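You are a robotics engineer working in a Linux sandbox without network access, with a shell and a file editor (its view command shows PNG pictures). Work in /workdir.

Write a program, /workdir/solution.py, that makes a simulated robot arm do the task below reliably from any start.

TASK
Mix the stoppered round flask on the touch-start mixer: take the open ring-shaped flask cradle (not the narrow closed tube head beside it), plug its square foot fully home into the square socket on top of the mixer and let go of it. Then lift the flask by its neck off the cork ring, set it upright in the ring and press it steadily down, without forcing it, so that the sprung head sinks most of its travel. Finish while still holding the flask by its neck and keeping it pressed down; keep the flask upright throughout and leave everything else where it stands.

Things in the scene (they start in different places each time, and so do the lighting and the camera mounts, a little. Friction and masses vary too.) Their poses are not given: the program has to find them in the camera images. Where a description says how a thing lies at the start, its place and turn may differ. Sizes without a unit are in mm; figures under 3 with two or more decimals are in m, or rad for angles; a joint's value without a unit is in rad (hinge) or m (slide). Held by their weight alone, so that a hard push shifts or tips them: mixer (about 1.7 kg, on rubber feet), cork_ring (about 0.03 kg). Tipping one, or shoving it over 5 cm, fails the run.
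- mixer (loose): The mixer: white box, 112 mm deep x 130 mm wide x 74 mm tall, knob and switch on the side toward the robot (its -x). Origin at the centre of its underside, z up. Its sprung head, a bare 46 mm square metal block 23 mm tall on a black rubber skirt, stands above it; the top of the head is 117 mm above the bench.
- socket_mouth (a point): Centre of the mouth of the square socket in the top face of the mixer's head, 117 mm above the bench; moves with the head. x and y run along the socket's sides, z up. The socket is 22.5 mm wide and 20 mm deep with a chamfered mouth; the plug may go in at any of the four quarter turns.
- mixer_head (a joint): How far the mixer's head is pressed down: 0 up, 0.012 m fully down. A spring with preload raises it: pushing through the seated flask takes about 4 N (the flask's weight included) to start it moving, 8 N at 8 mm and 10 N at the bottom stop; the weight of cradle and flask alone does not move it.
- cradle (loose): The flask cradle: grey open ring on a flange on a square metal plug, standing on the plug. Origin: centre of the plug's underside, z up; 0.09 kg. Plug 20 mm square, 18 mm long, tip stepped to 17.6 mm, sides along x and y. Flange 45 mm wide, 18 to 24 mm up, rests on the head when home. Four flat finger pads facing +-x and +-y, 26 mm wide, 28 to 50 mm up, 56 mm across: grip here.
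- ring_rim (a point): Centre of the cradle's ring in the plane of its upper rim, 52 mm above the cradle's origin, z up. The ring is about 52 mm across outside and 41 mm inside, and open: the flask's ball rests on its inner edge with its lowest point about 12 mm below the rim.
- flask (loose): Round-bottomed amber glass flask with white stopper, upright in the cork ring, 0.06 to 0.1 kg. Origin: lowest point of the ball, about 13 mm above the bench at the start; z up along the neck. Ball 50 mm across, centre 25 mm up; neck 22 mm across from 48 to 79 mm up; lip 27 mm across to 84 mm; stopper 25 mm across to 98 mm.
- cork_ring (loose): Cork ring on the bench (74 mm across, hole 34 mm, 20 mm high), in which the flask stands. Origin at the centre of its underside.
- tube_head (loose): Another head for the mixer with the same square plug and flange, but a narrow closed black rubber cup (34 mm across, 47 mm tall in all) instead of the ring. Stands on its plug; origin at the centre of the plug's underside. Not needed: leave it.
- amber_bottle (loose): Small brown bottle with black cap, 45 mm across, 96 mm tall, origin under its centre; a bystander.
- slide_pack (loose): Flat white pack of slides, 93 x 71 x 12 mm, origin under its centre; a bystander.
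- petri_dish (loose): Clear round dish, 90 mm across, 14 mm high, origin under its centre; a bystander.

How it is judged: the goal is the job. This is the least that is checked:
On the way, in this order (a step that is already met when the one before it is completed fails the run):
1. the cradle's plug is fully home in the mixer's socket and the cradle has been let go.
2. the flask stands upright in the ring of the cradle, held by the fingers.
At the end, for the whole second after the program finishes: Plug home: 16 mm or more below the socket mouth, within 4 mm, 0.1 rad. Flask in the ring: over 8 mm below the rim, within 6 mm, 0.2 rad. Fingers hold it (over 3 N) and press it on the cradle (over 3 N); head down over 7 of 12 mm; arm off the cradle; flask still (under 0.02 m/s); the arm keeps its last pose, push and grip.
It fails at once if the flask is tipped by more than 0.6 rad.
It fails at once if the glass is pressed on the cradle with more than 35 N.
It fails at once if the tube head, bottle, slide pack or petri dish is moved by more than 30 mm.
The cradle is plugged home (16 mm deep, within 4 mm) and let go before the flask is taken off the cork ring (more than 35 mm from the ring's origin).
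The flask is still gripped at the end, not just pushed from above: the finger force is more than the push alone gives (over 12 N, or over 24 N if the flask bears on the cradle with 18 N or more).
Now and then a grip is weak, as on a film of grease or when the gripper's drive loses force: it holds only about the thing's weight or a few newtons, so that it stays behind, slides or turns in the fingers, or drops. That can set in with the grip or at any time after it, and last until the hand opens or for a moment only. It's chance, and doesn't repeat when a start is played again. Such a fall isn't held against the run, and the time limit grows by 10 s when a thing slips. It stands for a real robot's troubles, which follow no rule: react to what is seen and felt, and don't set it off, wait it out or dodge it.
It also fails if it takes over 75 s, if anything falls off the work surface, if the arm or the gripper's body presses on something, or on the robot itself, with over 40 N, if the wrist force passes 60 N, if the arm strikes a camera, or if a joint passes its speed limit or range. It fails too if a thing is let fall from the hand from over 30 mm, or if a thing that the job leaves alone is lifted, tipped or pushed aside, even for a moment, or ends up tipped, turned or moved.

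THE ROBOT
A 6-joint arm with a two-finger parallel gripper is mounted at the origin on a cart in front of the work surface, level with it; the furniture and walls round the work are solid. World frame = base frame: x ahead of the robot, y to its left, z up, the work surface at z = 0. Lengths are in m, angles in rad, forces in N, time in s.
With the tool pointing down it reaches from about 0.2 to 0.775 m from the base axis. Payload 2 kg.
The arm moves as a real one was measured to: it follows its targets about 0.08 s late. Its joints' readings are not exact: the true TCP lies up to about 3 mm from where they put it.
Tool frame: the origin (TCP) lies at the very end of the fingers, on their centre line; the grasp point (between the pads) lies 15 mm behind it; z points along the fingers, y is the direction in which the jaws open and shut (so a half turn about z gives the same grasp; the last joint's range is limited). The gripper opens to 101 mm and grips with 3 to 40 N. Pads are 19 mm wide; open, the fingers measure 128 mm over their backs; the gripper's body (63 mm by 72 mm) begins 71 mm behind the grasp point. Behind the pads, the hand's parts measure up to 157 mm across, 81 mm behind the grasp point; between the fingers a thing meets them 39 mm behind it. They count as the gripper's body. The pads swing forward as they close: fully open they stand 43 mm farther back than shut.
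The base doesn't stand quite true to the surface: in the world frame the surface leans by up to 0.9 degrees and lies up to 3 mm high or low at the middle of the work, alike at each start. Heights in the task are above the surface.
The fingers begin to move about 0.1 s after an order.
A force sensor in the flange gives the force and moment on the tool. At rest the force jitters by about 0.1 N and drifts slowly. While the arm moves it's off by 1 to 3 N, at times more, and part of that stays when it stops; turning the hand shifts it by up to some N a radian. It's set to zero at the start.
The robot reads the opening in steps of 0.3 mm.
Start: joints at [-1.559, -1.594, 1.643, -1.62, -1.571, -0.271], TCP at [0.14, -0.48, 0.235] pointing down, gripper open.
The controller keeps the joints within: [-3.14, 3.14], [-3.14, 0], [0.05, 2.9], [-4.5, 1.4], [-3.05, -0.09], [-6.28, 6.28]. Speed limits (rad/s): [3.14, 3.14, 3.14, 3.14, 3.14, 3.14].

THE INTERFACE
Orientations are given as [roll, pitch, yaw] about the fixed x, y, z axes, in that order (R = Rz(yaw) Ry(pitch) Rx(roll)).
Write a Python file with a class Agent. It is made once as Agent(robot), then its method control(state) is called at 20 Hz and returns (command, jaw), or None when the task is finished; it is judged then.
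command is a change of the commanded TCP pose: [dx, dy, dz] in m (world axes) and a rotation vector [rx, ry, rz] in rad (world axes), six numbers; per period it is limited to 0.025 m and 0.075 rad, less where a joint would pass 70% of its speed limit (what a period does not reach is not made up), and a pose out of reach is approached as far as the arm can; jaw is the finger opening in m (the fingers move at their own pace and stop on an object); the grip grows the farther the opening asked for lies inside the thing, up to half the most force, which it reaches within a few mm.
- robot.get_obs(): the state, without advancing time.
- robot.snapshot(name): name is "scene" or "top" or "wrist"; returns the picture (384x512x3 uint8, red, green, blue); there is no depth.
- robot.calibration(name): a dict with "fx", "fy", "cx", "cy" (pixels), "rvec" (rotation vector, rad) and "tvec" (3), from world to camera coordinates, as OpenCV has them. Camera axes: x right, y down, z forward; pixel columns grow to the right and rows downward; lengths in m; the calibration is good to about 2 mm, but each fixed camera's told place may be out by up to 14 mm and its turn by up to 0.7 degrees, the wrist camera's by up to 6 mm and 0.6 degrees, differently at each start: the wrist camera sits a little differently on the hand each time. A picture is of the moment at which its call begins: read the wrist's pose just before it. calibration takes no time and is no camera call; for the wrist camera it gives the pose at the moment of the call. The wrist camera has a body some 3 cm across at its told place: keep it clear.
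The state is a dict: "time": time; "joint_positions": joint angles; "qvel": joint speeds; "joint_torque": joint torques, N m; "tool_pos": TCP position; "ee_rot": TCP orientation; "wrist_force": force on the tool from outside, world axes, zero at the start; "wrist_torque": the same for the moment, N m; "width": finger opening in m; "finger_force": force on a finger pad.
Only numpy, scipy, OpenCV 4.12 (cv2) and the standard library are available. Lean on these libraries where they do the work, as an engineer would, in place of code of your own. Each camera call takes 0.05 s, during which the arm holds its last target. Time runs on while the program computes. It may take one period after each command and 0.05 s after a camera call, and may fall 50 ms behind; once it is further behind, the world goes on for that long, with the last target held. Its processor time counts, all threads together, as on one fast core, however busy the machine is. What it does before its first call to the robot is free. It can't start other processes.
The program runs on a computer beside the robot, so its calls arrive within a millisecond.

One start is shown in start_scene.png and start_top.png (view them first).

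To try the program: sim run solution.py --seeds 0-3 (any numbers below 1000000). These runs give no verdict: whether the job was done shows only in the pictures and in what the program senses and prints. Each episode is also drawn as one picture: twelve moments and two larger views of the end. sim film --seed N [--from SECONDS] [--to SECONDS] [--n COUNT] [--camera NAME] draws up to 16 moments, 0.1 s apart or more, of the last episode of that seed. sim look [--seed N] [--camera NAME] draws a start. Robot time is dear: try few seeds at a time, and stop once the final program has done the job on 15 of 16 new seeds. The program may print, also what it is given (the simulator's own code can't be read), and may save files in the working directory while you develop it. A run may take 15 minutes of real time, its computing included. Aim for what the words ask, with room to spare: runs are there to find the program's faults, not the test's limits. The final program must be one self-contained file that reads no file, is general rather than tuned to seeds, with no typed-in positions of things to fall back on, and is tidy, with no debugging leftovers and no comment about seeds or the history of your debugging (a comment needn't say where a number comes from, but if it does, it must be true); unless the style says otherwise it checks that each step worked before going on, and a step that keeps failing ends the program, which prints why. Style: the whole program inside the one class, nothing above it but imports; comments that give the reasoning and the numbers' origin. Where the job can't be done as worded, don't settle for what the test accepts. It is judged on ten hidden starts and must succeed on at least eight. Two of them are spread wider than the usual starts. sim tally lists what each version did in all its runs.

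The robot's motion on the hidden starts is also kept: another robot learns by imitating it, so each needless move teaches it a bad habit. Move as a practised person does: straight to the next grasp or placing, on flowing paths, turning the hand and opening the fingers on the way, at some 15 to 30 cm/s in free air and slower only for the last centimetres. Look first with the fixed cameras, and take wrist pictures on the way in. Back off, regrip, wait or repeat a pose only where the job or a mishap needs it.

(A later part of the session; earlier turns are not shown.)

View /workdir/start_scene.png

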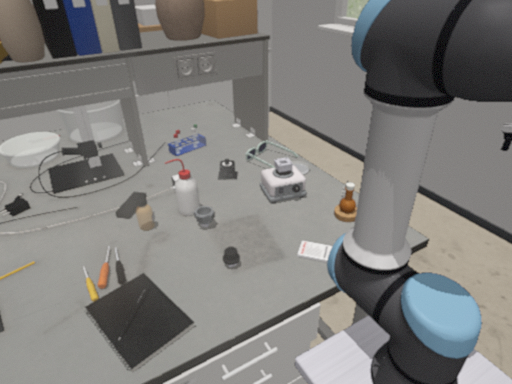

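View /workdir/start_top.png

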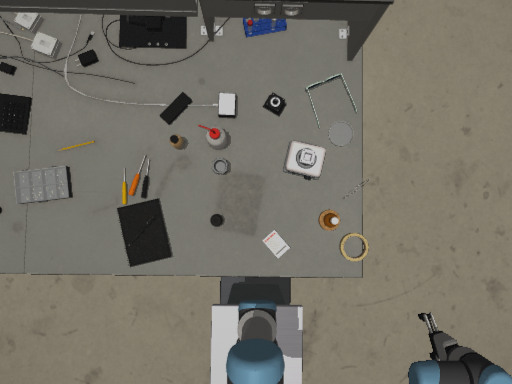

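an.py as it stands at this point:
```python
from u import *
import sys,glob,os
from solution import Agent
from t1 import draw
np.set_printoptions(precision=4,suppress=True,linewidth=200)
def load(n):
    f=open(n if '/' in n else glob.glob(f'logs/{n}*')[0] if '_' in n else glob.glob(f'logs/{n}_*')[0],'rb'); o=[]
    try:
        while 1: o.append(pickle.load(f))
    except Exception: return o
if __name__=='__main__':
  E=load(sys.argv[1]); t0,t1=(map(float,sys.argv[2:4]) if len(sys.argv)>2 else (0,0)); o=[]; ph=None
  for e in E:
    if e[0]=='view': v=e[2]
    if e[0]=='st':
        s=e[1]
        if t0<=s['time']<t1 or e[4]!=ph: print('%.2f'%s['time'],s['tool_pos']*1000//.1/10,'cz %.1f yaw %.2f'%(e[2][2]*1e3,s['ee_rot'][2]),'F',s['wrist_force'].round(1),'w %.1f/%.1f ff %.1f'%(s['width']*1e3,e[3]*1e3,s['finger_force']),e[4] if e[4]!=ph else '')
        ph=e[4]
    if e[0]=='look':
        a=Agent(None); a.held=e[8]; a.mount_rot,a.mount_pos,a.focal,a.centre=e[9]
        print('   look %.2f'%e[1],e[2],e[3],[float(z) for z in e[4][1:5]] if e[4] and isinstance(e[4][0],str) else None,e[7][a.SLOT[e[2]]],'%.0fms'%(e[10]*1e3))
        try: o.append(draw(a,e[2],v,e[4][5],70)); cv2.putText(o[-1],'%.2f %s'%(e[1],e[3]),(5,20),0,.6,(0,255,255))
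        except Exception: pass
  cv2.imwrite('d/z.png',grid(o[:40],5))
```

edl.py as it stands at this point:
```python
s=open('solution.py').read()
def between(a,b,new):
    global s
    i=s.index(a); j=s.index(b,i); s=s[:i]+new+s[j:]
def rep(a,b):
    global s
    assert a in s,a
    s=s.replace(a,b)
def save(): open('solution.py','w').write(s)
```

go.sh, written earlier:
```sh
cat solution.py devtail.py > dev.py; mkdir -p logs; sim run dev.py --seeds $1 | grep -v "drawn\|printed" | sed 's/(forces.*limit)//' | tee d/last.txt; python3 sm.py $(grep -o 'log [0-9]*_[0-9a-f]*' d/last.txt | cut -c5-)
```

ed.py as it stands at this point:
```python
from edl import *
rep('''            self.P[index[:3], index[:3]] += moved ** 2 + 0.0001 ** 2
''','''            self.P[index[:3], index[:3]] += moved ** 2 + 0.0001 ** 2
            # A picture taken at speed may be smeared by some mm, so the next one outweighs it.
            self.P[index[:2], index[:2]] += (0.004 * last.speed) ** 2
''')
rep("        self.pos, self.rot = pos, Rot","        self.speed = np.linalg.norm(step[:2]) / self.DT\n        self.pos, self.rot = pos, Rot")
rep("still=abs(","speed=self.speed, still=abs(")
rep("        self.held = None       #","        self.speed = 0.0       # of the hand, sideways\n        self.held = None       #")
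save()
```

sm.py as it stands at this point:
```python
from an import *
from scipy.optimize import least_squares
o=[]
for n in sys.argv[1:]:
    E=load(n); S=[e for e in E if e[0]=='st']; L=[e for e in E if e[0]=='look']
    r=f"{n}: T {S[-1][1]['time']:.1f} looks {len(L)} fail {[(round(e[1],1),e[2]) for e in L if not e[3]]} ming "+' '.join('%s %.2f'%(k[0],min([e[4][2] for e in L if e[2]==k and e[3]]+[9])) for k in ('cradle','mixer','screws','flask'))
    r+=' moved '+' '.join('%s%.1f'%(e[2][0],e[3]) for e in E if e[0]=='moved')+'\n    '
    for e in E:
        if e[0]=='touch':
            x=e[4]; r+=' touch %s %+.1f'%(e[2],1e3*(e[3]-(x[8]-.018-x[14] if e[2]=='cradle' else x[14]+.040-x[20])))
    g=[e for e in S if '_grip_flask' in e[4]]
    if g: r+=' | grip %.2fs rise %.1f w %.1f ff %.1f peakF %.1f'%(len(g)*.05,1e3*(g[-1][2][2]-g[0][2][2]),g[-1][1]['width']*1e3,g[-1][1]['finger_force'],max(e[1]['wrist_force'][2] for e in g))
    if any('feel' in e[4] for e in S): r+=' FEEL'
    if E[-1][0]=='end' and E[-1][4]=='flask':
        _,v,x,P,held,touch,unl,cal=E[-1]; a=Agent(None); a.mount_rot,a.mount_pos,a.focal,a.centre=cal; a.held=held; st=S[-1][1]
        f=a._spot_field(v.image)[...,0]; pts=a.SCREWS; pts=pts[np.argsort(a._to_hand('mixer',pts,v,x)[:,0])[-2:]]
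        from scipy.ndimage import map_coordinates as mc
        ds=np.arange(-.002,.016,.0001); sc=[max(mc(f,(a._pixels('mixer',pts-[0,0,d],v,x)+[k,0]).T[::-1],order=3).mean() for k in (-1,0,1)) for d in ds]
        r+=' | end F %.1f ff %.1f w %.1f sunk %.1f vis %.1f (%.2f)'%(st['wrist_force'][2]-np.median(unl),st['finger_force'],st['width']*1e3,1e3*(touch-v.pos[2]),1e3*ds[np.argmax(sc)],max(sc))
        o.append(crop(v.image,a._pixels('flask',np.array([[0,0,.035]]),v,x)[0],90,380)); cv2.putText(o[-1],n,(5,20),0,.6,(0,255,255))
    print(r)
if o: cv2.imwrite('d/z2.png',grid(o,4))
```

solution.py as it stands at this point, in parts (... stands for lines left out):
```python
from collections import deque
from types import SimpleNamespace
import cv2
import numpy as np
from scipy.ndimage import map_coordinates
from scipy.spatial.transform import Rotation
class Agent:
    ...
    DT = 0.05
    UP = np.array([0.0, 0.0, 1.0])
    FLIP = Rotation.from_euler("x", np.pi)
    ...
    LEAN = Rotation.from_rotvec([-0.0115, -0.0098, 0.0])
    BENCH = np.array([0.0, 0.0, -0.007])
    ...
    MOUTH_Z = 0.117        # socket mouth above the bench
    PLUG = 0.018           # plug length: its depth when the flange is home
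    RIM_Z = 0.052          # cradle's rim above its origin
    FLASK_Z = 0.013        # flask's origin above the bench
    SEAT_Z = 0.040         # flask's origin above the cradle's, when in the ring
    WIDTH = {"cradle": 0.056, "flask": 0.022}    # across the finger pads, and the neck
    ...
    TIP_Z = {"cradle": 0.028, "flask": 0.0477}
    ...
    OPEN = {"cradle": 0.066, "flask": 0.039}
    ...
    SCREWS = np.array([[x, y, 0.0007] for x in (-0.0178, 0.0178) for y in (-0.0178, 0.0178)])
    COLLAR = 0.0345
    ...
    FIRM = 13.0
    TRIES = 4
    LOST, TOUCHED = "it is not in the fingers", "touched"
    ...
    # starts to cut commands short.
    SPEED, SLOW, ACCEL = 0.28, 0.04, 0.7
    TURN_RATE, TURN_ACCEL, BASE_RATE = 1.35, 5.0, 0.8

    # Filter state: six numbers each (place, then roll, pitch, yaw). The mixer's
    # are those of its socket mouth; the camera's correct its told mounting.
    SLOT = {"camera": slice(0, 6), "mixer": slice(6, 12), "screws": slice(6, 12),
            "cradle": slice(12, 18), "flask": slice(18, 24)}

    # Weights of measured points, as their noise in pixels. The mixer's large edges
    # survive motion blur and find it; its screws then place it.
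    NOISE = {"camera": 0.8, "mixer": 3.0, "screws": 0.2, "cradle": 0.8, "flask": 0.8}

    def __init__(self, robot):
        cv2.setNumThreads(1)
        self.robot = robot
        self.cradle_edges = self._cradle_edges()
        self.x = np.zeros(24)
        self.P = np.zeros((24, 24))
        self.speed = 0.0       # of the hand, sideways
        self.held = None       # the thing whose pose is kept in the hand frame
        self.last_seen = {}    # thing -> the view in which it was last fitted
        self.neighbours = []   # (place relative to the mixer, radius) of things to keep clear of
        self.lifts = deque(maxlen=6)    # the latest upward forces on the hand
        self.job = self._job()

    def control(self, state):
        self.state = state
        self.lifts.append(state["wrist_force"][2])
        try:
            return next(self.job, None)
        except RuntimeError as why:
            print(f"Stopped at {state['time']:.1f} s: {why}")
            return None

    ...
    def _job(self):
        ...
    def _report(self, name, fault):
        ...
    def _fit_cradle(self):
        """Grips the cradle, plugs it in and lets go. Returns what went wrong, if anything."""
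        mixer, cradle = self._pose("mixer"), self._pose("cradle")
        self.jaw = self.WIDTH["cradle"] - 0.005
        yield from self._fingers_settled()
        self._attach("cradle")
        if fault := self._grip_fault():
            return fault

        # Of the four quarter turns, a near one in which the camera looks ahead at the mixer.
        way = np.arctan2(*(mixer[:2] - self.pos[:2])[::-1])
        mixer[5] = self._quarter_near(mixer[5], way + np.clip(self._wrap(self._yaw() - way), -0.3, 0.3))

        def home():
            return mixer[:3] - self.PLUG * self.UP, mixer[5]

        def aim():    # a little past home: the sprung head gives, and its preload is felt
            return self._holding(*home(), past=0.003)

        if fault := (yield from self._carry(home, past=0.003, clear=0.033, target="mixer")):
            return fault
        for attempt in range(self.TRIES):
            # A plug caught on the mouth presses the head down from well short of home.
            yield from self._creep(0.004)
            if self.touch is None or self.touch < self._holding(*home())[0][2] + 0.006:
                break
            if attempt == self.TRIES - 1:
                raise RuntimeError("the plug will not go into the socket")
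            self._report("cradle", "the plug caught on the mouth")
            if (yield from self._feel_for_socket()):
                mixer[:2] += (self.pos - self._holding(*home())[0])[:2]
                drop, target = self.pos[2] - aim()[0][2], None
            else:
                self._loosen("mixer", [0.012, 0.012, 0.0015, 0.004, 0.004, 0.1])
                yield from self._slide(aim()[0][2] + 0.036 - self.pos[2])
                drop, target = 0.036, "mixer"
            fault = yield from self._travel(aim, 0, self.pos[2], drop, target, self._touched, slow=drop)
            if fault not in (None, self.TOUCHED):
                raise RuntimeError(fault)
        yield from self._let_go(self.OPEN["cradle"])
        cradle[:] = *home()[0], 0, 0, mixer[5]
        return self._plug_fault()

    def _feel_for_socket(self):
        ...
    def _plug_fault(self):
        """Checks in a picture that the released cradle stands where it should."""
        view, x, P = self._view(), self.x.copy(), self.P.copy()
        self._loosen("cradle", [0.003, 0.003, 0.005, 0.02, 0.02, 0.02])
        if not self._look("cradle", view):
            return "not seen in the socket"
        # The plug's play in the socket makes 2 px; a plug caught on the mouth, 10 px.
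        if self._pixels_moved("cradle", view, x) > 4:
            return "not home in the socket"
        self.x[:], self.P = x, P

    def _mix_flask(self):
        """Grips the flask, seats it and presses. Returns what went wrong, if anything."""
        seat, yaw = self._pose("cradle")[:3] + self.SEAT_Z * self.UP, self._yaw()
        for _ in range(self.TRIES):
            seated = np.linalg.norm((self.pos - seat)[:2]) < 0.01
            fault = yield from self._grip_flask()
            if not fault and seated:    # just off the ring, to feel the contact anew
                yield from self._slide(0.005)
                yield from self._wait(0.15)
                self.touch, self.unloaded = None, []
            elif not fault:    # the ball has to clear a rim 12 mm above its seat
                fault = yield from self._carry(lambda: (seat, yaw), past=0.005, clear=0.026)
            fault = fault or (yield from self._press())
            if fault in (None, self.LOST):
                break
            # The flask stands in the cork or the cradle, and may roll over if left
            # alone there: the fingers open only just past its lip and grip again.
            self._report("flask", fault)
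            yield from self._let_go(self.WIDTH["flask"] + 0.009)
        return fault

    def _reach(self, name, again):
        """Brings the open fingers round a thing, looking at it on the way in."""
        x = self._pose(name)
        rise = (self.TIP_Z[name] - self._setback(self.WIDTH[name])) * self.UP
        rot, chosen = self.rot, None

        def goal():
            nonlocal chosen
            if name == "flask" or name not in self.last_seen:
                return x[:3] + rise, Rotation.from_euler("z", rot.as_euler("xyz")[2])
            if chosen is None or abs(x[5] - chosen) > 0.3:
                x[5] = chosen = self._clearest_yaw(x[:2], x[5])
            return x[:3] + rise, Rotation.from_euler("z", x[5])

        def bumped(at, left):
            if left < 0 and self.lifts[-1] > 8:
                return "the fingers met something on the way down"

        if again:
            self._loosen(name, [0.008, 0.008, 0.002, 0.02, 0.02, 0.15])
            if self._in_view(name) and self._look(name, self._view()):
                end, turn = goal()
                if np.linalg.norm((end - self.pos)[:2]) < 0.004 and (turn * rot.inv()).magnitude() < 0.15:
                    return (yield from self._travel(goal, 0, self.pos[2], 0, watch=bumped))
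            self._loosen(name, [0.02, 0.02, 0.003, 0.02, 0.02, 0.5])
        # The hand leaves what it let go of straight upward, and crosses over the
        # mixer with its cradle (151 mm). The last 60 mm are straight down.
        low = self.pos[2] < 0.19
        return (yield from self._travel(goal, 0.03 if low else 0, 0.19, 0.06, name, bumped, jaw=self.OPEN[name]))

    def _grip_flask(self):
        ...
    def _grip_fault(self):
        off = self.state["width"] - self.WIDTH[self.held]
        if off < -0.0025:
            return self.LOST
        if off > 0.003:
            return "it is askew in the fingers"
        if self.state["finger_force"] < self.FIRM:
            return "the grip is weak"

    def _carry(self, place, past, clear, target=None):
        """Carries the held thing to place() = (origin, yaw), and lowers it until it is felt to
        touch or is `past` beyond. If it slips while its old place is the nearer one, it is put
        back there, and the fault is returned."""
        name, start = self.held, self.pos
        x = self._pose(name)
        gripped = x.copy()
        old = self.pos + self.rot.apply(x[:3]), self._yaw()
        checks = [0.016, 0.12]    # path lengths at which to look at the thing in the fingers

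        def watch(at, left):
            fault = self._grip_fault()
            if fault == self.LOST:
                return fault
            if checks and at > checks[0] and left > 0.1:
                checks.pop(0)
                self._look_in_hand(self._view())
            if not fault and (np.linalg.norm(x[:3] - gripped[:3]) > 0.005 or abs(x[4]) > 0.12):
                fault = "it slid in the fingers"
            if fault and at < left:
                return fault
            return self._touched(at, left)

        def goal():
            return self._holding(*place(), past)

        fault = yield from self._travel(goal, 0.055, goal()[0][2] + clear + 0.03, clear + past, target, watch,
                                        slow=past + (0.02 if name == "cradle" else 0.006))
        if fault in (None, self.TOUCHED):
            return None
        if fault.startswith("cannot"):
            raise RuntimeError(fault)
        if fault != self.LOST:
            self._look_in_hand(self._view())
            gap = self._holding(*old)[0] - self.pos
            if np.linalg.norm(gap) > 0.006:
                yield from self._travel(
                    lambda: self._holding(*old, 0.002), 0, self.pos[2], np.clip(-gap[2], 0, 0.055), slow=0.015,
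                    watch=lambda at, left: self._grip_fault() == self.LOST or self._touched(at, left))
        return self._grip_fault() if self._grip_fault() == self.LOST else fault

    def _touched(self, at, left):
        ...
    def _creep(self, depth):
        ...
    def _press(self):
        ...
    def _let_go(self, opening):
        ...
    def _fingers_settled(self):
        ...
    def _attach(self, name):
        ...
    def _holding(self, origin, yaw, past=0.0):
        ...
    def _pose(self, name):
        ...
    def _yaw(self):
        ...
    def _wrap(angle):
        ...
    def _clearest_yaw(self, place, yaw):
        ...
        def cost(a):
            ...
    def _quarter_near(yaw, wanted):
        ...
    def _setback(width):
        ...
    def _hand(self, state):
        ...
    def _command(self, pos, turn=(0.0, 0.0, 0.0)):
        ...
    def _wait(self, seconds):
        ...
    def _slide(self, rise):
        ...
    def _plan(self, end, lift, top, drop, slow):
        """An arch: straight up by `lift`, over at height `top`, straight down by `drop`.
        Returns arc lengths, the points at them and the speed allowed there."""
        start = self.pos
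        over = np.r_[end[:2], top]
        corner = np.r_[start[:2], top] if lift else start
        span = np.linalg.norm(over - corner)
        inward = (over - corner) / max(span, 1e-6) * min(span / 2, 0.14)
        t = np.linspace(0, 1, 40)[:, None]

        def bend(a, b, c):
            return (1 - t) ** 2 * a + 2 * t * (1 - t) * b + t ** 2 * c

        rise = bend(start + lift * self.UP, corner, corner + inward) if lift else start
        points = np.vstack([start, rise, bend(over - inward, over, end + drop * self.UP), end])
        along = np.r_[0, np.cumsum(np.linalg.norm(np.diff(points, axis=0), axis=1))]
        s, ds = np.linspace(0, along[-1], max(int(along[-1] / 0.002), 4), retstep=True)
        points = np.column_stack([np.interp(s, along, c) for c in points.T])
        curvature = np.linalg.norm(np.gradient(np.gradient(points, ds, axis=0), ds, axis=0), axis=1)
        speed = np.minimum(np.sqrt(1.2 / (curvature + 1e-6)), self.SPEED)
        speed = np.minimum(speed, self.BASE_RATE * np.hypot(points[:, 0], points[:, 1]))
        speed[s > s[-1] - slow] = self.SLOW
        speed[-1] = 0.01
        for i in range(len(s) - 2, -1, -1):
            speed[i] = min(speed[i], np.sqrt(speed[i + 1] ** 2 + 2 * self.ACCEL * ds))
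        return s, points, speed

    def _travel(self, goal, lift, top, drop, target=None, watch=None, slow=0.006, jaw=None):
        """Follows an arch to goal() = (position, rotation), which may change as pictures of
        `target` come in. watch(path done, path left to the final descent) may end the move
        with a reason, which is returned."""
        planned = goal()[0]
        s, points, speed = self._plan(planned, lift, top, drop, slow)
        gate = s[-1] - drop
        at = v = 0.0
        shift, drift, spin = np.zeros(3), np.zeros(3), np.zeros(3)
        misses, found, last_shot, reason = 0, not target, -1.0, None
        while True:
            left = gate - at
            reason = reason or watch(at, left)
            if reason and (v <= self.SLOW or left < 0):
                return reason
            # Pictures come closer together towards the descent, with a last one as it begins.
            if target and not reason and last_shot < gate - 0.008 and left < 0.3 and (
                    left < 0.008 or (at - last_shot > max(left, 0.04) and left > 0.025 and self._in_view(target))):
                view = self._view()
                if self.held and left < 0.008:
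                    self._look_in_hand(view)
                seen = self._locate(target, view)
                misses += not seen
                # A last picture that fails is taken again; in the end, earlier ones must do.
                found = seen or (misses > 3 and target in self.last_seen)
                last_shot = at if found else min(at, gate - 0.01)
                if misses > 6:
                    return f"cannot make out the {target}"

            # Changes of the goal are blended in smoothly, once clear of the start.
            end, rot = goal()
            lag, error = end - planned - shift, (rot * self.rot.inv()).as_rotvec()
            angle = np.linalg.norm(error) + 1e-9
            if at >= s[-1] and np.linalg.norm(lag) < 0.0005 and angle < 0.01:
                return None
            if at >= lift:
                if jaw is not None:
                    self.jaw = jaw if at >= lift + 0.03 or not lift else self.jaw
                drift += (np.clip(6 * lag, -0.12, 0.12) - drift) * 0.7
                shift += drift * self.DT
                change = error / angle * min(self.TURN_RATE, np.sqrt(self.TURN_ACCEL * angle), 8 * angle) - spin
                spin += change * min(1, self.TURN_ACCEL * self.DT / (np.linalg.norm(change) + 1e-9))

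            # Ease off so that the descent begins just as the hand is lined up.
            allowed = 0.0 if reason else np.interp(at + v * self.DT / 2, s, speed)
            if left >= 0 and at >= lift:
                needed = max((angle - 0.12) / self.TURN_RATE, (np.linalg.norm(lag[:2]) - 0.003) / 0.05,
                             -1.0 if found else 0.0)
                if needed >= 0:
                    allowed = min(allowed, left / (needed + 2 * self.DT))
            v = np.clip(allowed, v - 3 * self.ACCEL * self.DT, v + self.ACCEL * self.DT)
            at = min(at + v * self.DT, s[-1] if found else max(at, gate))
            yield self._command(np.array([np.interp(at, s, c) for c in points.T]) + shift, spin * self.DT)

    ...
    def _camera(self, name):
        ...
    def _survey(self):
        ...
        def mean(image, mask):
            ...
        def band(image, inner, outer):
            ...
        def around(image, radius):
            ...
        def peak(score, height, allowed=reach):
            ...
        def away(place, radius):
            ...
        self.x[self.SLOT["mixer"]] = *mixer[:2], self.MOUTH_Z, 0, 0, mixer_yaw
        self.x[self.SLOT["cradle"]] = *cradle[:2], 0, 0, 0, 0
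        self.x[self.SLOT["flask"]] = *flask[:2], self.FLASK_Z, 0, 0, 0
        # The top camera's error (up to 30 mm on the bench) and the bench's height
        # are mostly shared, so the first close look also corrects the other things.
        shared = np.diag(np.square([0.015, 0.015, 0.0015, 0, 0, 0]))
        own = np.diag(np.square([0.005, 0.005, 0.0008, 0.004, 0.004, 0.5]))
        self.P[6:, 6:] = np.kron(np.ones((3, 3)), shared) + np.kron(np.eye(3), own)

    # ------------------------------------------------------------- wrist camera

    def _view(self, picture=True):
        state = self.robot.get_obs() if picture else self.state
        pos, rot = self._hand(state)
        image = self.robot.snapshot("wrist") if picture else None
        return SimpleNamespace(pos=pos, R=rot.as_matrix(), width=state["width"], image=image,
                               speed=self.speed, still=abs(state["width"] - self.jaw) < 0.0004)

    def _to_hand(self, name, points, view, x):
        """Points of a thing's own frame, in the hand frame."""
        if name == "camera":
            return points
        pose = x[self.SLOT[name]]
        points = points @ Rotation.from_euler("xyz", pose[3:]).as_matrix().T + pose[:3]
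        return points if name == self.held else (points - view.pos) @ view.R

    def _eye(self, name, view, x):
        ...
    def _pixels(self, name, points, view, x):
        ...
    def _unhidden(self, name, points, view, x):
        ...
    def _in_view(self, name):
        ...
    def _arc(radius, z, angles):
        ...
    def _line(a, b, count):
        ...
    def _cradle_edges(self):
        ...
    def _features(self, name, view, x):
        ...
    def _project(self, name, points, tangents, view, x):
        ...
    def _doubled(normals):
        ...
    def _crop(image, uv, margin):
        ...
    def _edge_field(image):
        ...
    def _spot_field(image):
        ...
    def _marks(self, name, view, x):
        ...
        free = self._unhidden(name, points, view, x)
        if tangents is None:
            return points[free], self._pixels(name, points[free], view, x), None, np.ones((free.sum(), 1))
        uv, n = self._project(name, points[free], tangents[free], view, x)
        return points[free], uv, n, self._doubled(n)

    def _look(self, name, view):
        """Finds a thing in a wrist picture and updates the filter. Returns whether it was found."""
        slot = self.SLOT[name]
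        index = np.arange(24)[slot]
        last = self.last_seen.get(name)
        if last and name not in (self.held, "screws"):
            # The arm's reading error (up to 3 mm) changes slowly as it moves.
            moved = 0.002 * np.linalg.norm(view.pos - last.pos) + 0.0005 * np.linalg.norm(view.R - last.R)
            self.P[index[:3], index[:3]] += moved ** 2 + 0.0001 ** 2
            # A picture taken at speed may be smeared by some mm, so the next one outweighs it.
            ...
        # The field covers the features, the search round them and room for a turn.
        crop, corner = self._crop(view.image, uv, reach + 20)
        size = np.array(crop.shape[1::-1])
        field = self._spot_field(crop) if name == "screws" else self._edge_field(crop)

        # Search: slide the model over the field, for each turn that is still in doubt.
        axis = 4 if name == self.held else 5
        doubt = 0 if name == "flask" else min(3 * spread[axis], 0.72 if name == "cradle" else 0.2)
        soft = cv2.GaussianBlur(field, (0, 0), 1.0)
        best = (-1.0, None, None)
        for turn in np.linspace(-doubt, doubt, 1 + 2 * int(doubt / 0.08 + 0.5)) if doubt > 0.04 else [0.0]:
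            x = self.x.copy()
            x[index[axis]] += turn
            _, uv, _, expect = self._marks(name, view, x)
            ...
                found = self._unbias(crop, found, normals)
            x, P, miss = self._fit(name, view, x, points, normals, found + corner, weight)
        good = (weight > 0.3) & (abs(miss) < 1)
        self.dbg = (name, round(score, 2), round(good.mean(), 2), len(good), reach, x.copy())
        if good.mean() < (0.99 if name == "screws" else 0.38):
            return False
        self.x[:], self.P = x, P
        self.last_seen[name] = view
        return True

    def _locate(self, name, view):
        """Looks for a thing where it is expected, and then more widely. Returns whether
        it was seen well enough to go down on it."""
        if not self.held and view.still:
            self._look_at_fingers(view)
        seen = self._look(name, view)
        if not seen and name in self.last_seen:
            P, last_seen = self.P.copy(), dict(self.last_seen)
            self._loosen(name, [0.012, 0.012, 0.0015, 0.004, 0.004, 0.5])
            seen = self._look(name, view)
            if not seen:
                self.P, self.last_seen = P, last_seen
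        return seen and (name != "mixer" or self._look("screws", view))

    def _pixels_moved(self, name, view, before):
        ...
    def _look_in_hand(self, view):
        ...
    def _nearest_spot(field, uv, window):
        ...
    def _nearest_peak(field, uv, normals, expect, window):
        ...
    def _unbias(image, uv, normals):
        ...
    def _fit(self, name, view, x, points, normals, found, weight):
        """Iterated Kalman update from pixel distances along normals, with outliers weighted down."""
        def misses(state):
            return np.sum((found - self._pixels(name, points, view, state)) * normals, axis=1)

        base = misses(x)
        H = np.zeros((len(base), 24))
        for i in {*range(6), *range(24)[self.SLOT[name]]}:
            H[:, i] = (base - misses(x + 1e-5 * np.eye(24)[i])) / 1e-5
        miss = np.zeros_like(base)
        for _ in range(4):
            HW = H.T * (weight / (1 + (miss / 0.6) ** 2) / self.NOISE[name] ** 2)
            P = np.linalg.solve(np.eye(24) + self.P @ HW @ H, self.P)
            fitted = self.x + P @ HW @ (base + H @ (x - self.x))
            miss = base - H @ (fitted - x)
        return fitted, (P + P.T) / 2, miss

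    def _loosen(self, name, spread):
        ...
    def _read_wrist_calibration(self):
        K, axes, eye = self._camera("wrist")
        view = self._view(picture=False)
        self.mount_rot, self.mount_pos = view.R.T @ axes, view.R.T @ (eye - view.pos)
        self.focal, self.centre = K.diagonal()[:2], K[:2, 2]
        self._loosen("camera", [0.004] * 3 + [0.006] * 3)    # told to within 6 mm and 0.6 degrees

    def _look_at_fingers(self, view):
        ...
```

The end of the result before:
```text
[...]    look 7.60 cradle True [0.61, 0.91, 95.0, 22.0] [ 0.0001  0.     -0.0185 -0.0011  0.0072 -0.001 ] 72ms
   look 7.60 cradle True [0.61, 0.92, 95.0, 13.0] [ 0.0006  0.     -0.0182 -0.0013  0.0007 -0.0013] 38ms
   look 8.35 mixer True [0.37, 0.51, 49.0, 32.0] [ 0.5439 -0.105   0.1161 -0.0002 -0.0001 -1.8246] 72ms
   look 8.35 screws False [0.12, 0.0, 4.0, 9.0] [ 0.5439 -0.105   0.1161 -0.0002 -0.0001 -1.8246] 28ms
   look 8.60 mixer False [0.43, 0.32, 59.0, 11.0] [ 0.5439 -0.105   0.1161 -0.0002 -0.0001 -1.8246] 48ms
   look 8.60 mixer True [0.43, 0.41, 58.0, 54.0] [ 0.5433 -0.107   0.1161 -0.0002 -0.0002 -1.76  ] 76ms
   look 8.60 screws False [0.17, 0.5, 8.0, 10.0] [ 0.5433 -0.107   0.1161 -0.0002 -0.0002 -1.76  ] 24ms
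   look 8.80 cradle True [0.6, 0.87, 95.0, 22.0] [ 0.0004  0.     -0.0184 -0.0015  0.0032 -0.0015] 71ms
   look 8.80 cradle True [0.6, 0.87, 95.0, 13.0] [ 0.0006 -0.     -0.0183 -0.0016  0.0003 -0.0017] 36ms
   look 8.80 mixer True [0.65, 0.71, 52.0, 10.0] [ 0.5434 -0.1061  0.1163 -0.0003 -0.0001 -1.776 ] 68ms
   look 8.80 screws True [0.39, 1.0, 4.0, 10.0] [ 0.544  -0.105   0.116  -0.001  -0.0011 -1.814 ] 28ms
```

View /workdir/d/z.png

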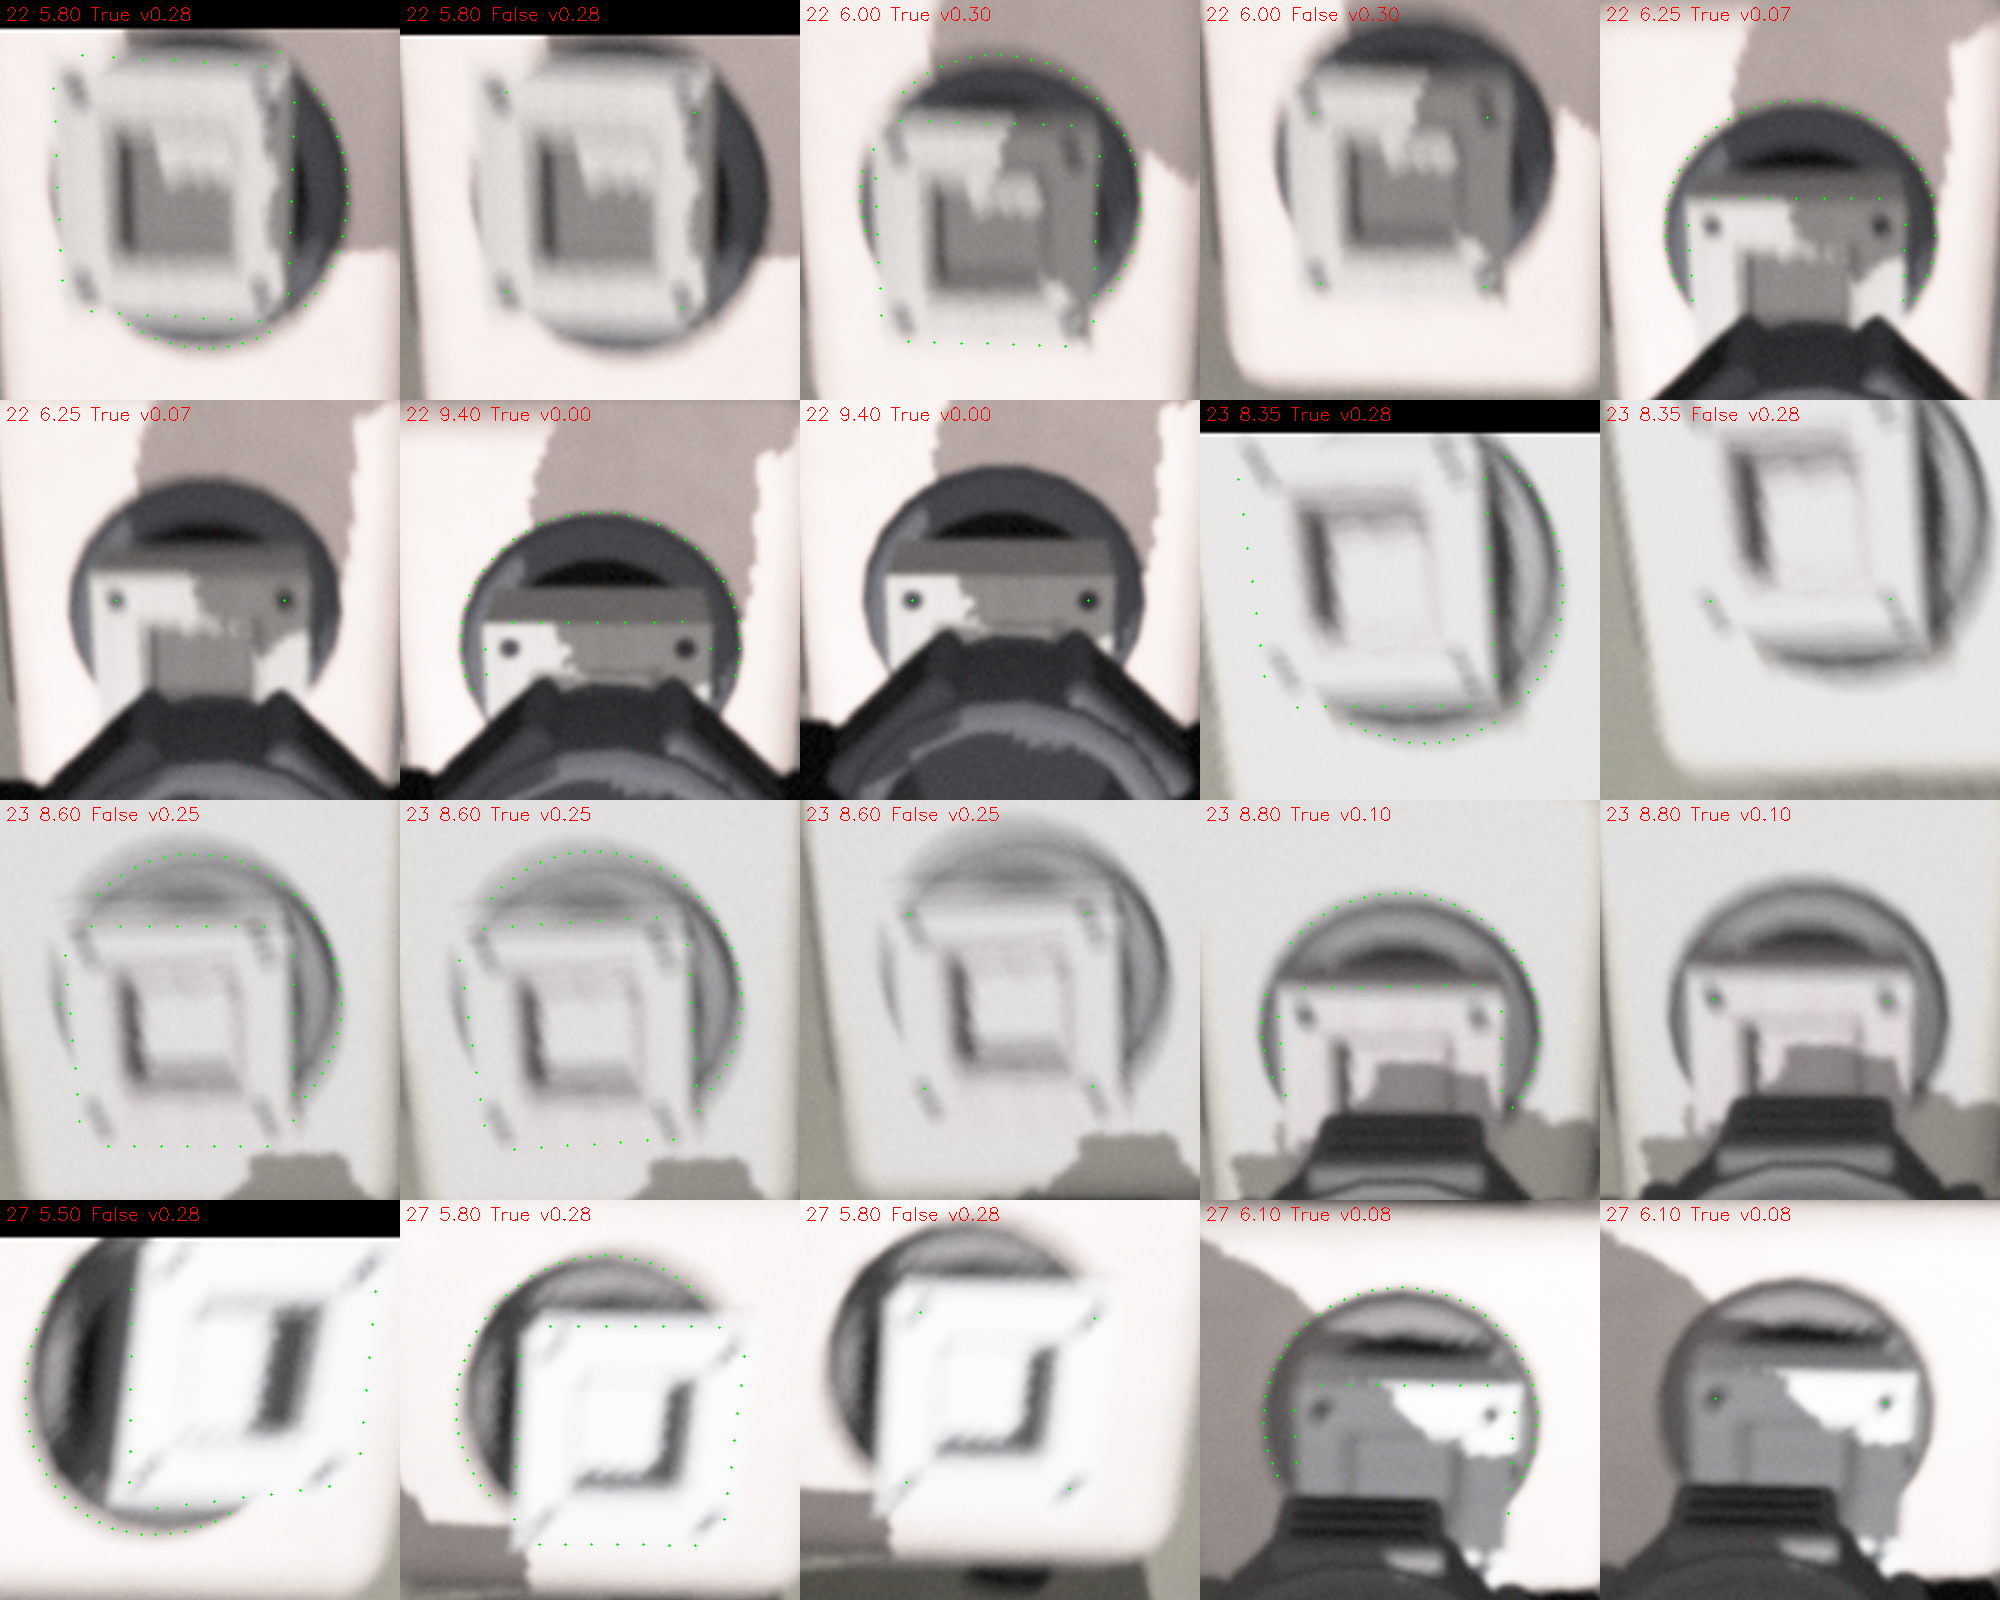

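```bash
cd /workdir; cat > t13.py <<'E'
from an import *
o=[]
for n in range(6,28):
    E=load(str(n)); L=[]
    for e in E:
        if e[0]=='view': v=e[2]
        if e[0]=='look' and e[2]=='cradle':
            if e[8]: break
            L.append((v,e))
    r=[]
    for v,e in L:
        v.speed=0; sc=[]
        for d in (0,np.pi/4):
            a=Agent(None); a.mount_rot,a.mount_pos,a.focal,a.centre=e[9]; a.x[:24]=L[-1][1][7]; a.P[:24,:24]=e[6]; a.x[17]+=d; a._loosen('cradle',[.003,.003,.001,.004,.004,.03]); a._look('cradle',v); sc.append(a.dbg[1:3])
            if n in (22,) : o.append(draw(a,'cradle',v,a.dbg[5],60))
        r.append('%.2f/%.2f g%.2f/%.2f'%(sc[0][0],sc[1][0],sc[0][1],sc[1][1]))
    print(n,' | '.join(r), 'w',[round(e[1]['width']*1e3,1) for e in E if e[0]=='st' and '_carry' in e[4]][3])
cv2.imwrite('d/z.png',grid(o,4))
E
python3 t13.py
```

View /workdir/d/z.png

```text
6 0.42/0.39 g0.69/0.47 | 0.52/0.44 g0.83/0.46 | 0.48/0.33 g0.79/0.40 | 0.52/0.34 g0.78/0.38 w 55.7
7 0.52/0.39 g0.68/0.44 | 0.55/0.42 g0.68/0.44 | 0.58/0.38 g0.70/0.47 w 55.7
8 0.48/0.43 g0.56/0.36 | 0.51/0.40 g0.83/0.51 | 0.49/0.32 g0.85/0.37 w 55.7
9 0.50/0.38 g0.66/0.42 | 0.58/0.42 g0.89/0.50 | 0.59/0.41 g0.89/0.45 | 0.62/0.43 g0.88/0.47 w 55.7
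10 0.33/0.24 g0.60/0.33 | 0.45/0.32 g0.71/0.48 | 0.47/0.31 g0.71/0.51 w 55.7
11 0.49/0.48 g0.67/0.47 | 0.52/0.43 g0.71/0.49 | 0.56/0.39 g0.83/0.45 w 55.7
12 0.49/0.41 g0.77/0.45 | 0.59/0.46 g0.74/0.45 | 0.64/0.50 g0.89/0.52 | 0.61/0.44 g0.78/0.46 w 55.7
13 0.44/0.36 g0.71/0.41 | 0.43/0.35 g0.74/0.50 | 0.53/0.35 g0.79/0.40 w 55.7
14 0.50/0.38 g0.78/0.43 | 0.55/0.43 g0.79/0.55 | 0.56/0.38 g0.80/0.40 w 55.7
15 0.43/0.29 g0.69/0.32 | 0.46/0.34 g0.84/0.46 | 0.41/0.27 g0.69/0.39 w 55.7
16 0.38/0.28 g0.68/0.42 | 0.38/0.29 g0.74/0.44 | 0.39/0.28 g0.77/0.40 w 55.7
17 0.42/0.35 g0.63/0.40 | 0.47/0.38 g0.70/0.48 | 0.51/0.40 g0.69/0.41 w 55.7
18 0.45/0.37 g0.65/0.42 | 0.48/0.39 g0.78/0.46 | 0.51/0.37 g0.68/0.46 | 0.52/0.37 g0.72/0.38 w 55.7
19 0.51/0.37 g0.72/0.45 | 0.52/0.40 g0.83/0.53 | 0.56/0.39 g0.81/0.42 w 55.7
20 0.43/0.39 g0.66/0.38 | 0.48/0.39 g0.77/0.48 | 0.50/0.37 g0.79/0.46 w 55.7
21 0.34/0.29 g0.57/0.32 | 0.35/0.31 g0.74/0.56 | 0.47/0.36 g0.81/0.51 w 55.7
22 0.47/0.47 g0.52/0.69 | 0.42/0.50 g0.51/0.68 | 0.43/0.54 g0.52/0.80 | 0.43/0.56 g0.50/0.87 w 54.2
23 0.42/0.35 g0.55/0.33 | 0.45/0.37 g0.64/0.48 | 0.52/0.39 g0.74/0.40 w 55.7
24 0.48/0.41 g0.74/0.40 | 0.59/0.47 g0.79/0.45 | 0.63/0.48 g0.92/0.52 | 0.59/0.42 g0.80/0.44 w 55.7
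25 0.44/0.35 g0.70/0.38 | 0.43/0.34 g0.71/0.53 | 0.53/0.36 g0.80/0.44 w 55.7
26 0.43/0.37 g0.64/0.34 | 0.47/0.39 g0.74/0.46 | 0.47/0.36 g0.78/0.50 w 55.7
27 0.37/0.30 g0.51/0.34 | 0.39/0.31 g0.79/0.50 | 0.45/0.34 g0.79/0.50 | 0.48/0.35 g0.83/0.48 w 55.7
```

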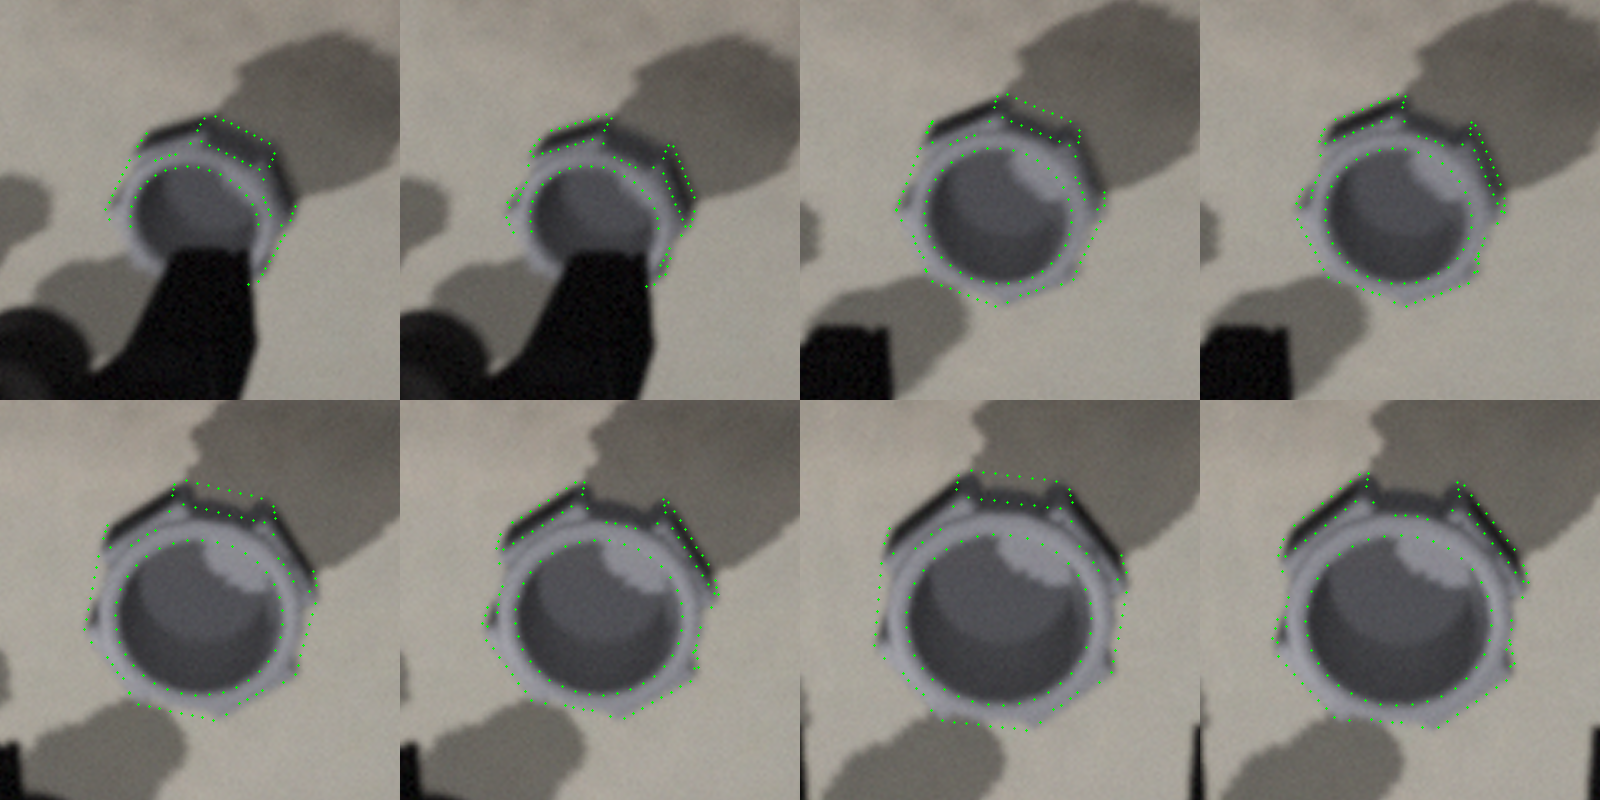

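```bash
cd /workdir; cat > ed.py <<'E'
from edl import *
# exposure lag
rep("np.zeros(24)","np.zeros(self.SIZE)"); rep("np.zeros((24, 24))","np.zeros((self.SIZE, self.SIZE))")
rep("np.arange(24)","np.arange(self.SIZE)"); rep("np.eye(24)","np.eye(self.SIZE)"); rep("np.zeros((len(base), 24))","np.zeros((len(base), self.SIZE))")
rep("{*range(6), *range(24)[self.SLOT[name]]}","{*range(6), *range(self.SIZE)[self.SLOT[name]], self.LAG}")
rep("self.P[6:, 6:] =","self.P[6:24, 6:24] =")
rep('''"flask": slice(18, 24)}
''','''"flask": slice(18, 24)}
    # And last, how long a smeared picture trails the moment at which it was called for.
    LAG, SIZE = 24, 25
''')
rep('''        return points if name == self.held else (points - view.pos) @ view.R''','''        if name == self.held:
            return points
        points = (points - view.pos + x[self.LAG] * view.velocity) @ view.R
        return points @ cv2.Rodrigues(-x[self.LAG] * view.spin)[0]''')
between("    def _view(","    def _to_hand",'''    def _view(self, picture=True):
        """A wrist picture with the hand's pose and motion; or only those, for looking ahead."""
        pos, rot = self._hand(self.robot.get_obs() if picture else self.state)
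        (p0, r0), (p1, r1) = self._hand(self.before), self._hand(self.state)
        dt = max(self.state["time"] - self.before["time"], self.DT)
        width = self.state["width"]
        return SimpleNamespace(pos=pos, R=rot.as_matrix(), velocity=(p1 - p0) / dt, spin=(r0.inv() * r1).as_rotvec() / dt,
                               width=width, fingers_still=abs(width - self.jaw) < 0.0004,
                               image=self.robot.snapshot("wrist") if picture else None)

''')
rep("view.still","view.fingers_still")
rep("        self.state = state\n","        self.before, self.state = self.state or state, state\n")
rep("        self.speed = 0.0       # of the hand, sideways\n","        self.state = None\n")
rep("        self.speed = np.linalg.norm(step[:2]) / self.DT\n","")
rep("(0.004 * last.speed) ** 2","(0.003 * np.linalg.norm(last.velocity[:2])) ** 2")
rep("    # told to within 6 mm and 0.6 degrees\n","    # told to within 6 mm and 0.6 degrees\n        self.x[self.LAG], self.P[self.LAG, self.LAG] = 0.006, 0.005 ** 2    # 3 to 12 ms were measured\n")
# 45 degree test
rep("0.72 if name == \"cradle\" else 0.2","0.2 if name == \"mixer\" else 0.72 if name == self.held else 0.36")
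rep('''updates the filter. Returns whether it was found."""''','''updates the filter. Returns the share
        of its features that were matched, or 0 if it was not found."""''')
rep('''        self.last_seen[name] = view
        return True''','''        self.last_seen[name] = view
        return good.mean()''')
between("        seen = self._look(name, view)\n        if not seen and","        return seen and",'''        look = self._look_at_cradle if name == "cradle" else self._look
        seen = look(name, view)
        if not seen and name in self.last_seen:
            saved = self._save()
            self._loosen(name, [0.012, 0.012, 0.0015, 0.004, 0.004, 0.5])
            seen = look(name, view)
            if not seen:
                self._restore(saved)
''')
rep("return seen and (name != \"mixer\" or self._look(\"screws\", view))\n",'''return bool(seen and (name != "mixer" or self._look("screws", view)))

    def _look_at_cradle(self, name, view):
        """The cradle's outline is nearly an octagon, so a fit turned by 45 degrees is tried too."""
        start = self._save()
        first, fitted = self._look(name, view), self._save()
        self._restore(start)
        self._pose(name)[5] += np.pi / 4
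        second = self._look(name, view)
        if second <= first:
            self._restore(fitted)
        return max(first, second)

    def _save(self):
        return self.x.copy(), self.P.copy(), dict(self.last_seen)

    def _restore(self, saved):
        self.x[:], self.P, self.last_seen = saved[0], saved[1].copy(), dict(saved[2])
''')
rep("view, x, P = self._view(), self.x.copy(), self.P.copy()","view, saved = self._view(), self._save()")
rep('''view, x) > 4:
            return "not home in the socket"
        self.x[:], self.P = x, P''','''view, saved[0]) > 4:
            return "not home in the socket"
        self._restore(saved)''')
rep('self._in_view(name) and self._look(name, self._view()):','self._in_view(name) and self._locate(name, self._view()):')
between('''        if off < -0.0025:''','''        if self.state["finger_force"] < self.FIRM''','''        if off < -0.003:
            return self.LOST
        if not -0.0012 < off < 0.003:
            return "it is askew in the fingers"
''')
# last picture a little way into the descent
rep("        gate = s[-1] - drop\n","        # 8 mm into the descent the lagging arm has rounded the bend, and must be lined up.\n        gate = s[-1] - max(drop - 0.008, 0)\n")
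rep("last_shot < gate - 0.008","last_shot < gate - 0.005"); rep("left < 0.008 or (at","left < 0.005 or (at"); rep("self.held and left < 0.008","self.held and left < 0.005")
rep("max(left, 0.04) and left > 0.025","max(left, 0.04) and left > 0.03")
rep("name, bumped, jaw=","name, bumped, jaw="); rep("0.19, 0.06, name","0.19, 0.066, name"); rep("The last 60 mm","The last 66 mm")
rep("clear=0.033","clear=0.037"); rep("aim()[0][2] + 0.036","aim()[0][2] + 0.04"); rep('0.036, "mixer"','0.04, "mixer"')
rep("clear=0.026","clear=0.03")
rep("goal()[0][2] + clear + 0.03,","goal()[0][2] + clear + 0.027,")
rep("drop, target = self.pos[2] - aim()[0][2], None","drop, target = self.pos[2] - aim()[0][2] + 0.008, None")
rep("bend(over - inward, over, end + drop * self.UP)","bend(over - inward, over, np.r_[end[:2], min(end[2] + drop, top)])")
rep("slow=past + (0.02 if name == \"cradle\" else 0.006))","slow=past + (0.026 if name == \"cradle\" else 0.008))")
# slips
between("        def watch(at, left):\n            fault = self._grip_fault()","            if fault and at < left",'''        weak = 0

        def watch(at, left):
            nonlocal weak
            fault = self._grip_fault()
            if fault == self.LOST:
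                return fault
            # Look when it is due, and also as soon as the grip is felt to falter.
            weak = weak + 1 if fault else 0
            due = checks and at > checks[0] and left > 0.1
            if due or weak == 2:
                checks[:] = [c for c in checks if c > at]
                self._look_in_hand(self._view())
            fault = fault if weak > 2 else None
            if np.linalg.norm(x[:3] - gripped[:3]) > 0.006 or abs(x[4]) > 0.12:
                fault = "it slid in the fingers"
''')
rep("in the fingers\n\n        weak = 0","in the fingers\n        weak = 0")
between('''                yield from self._travel(
                    lambda: self._holding(*old''','''        return self._grip_fault() if''','''                # The bench does not give, so stop just short and feel for it.
                stopped = yield from self._travel(
                    lambda: self._holding(*old, -0.002), 0, self.pos[2], np.clip(-gap[2], 0, 0.06), slow=0.01,
                    watch=lambda at, left: self._grip_fault() == self.LOST or self._touched(at, left))
                yield from (self._slide(0.002) if stopped else self._creep(0.0015))
''')
save()
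E
python3 ed.py; sed -i 's/P\[:24,:24\]/P/' t13.py; sed -i 's/v%.2f.%(n,e\[1\],e\[3\],v.speed)/v%.2f'"'"'%(n,e[1],e[3],np.linalg.norm(v.velocity))/' t12.py; sed -i "s/r+=' moved '/r+=' lag %.1f'%(1e3*L[-1][7][24])+' moved '/; s/ for e in L if not e\[3\]\]/ for e in L if not e[3] and (e[2]!='cradle' or e[8])]/" sm.py;  bash go.sh 11,15,19,20
```

```text
seed 11: ran (22.3 s)
  peaks : {'wrist_N': 8.38, 'joint_speed': 0.27}
    log 29_1df7.pkl
    13.1 s, flask: the grip is weak
    17.2 s, flask: the grip is weak
seed 15: ran (13.85 s)
  peaks : {'wrist_N': 8.54, 'joint_speed': 0.47}
    log 28_0077.pkl
seed 19: ran (13.9 s)
  peaks : {'wrist_N': 8.15, 'joint_speed': 0.4}
    log 30_9e29.pkl
seed 20: ran (16.05 s)
  peaks : {'wrist_N': 8.4, 'joint_speed': 0.38}
    log 31_afa8.pkl
    11.0 s, flask: the grip is weak
4 run
29_1df7: T 20.9 looks 26 fail [(5.7, 'screws'), (6.0, 'screws')] ming c 0.44 m 0.57 s 1.00 f 0.45 lag 11.0 moved c0.6
     touch cradle -0.2 touch flask +0.3 touch flask +1.0 touch flask +0.5 | grip 4.40s rise 126.7 w 21.6 ff 14.8 peakF 3.9 | end F 9.8 ff 15.0 w 21.6 sunk 10.7 vis 11.4 (0.72)
28_0077: T 12.5 looks 26 fail [(5.6, 'screws'), (5.8, 'screws')] ming c 0.40 m 0.41 s 1.00 f 0.46 lag 12.1 moved c0.3
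     touch cradle +0.1 touch flask -0.2 | grip 0.65s rise 0.1 w 21.3 ff 15.7 peakF 3.1 | end F 9.1 ff 16.3 w 21.3 sunk 10.7 vis 10.8 (0.61)
30_9e29: T 12.6 looks 27 fail [(5.5, 'screws'), (5.8, 'screws')] ming c 0.48 m 0.39 s 1.00 f 0.44 lag 8.5 moved c0.9
     touch cradle -0.9 touch flask -0.4 | grip 0.65s rise 0.1 w 21.6 ff 15.4 peakF 1.9 | end F 8.9 ff 15.6 w 21.6 sunk 10.5 vis 10.1 (0.57)
31_afa8: T 14.7 looks 26 fail [] ming c 0.40 m 0.70 s 1.00 f 0.77 lag 2.6 moved c0.4
     touch cradle -0.5 touch flask -0.0 | grip 1.35s rise 0.5 w 21.3 ff 15.6 peakF 3.8 | end F 9.4 ff 16.2 w 21.3 sunk 10.5 vis 12.1 (0.72)
```

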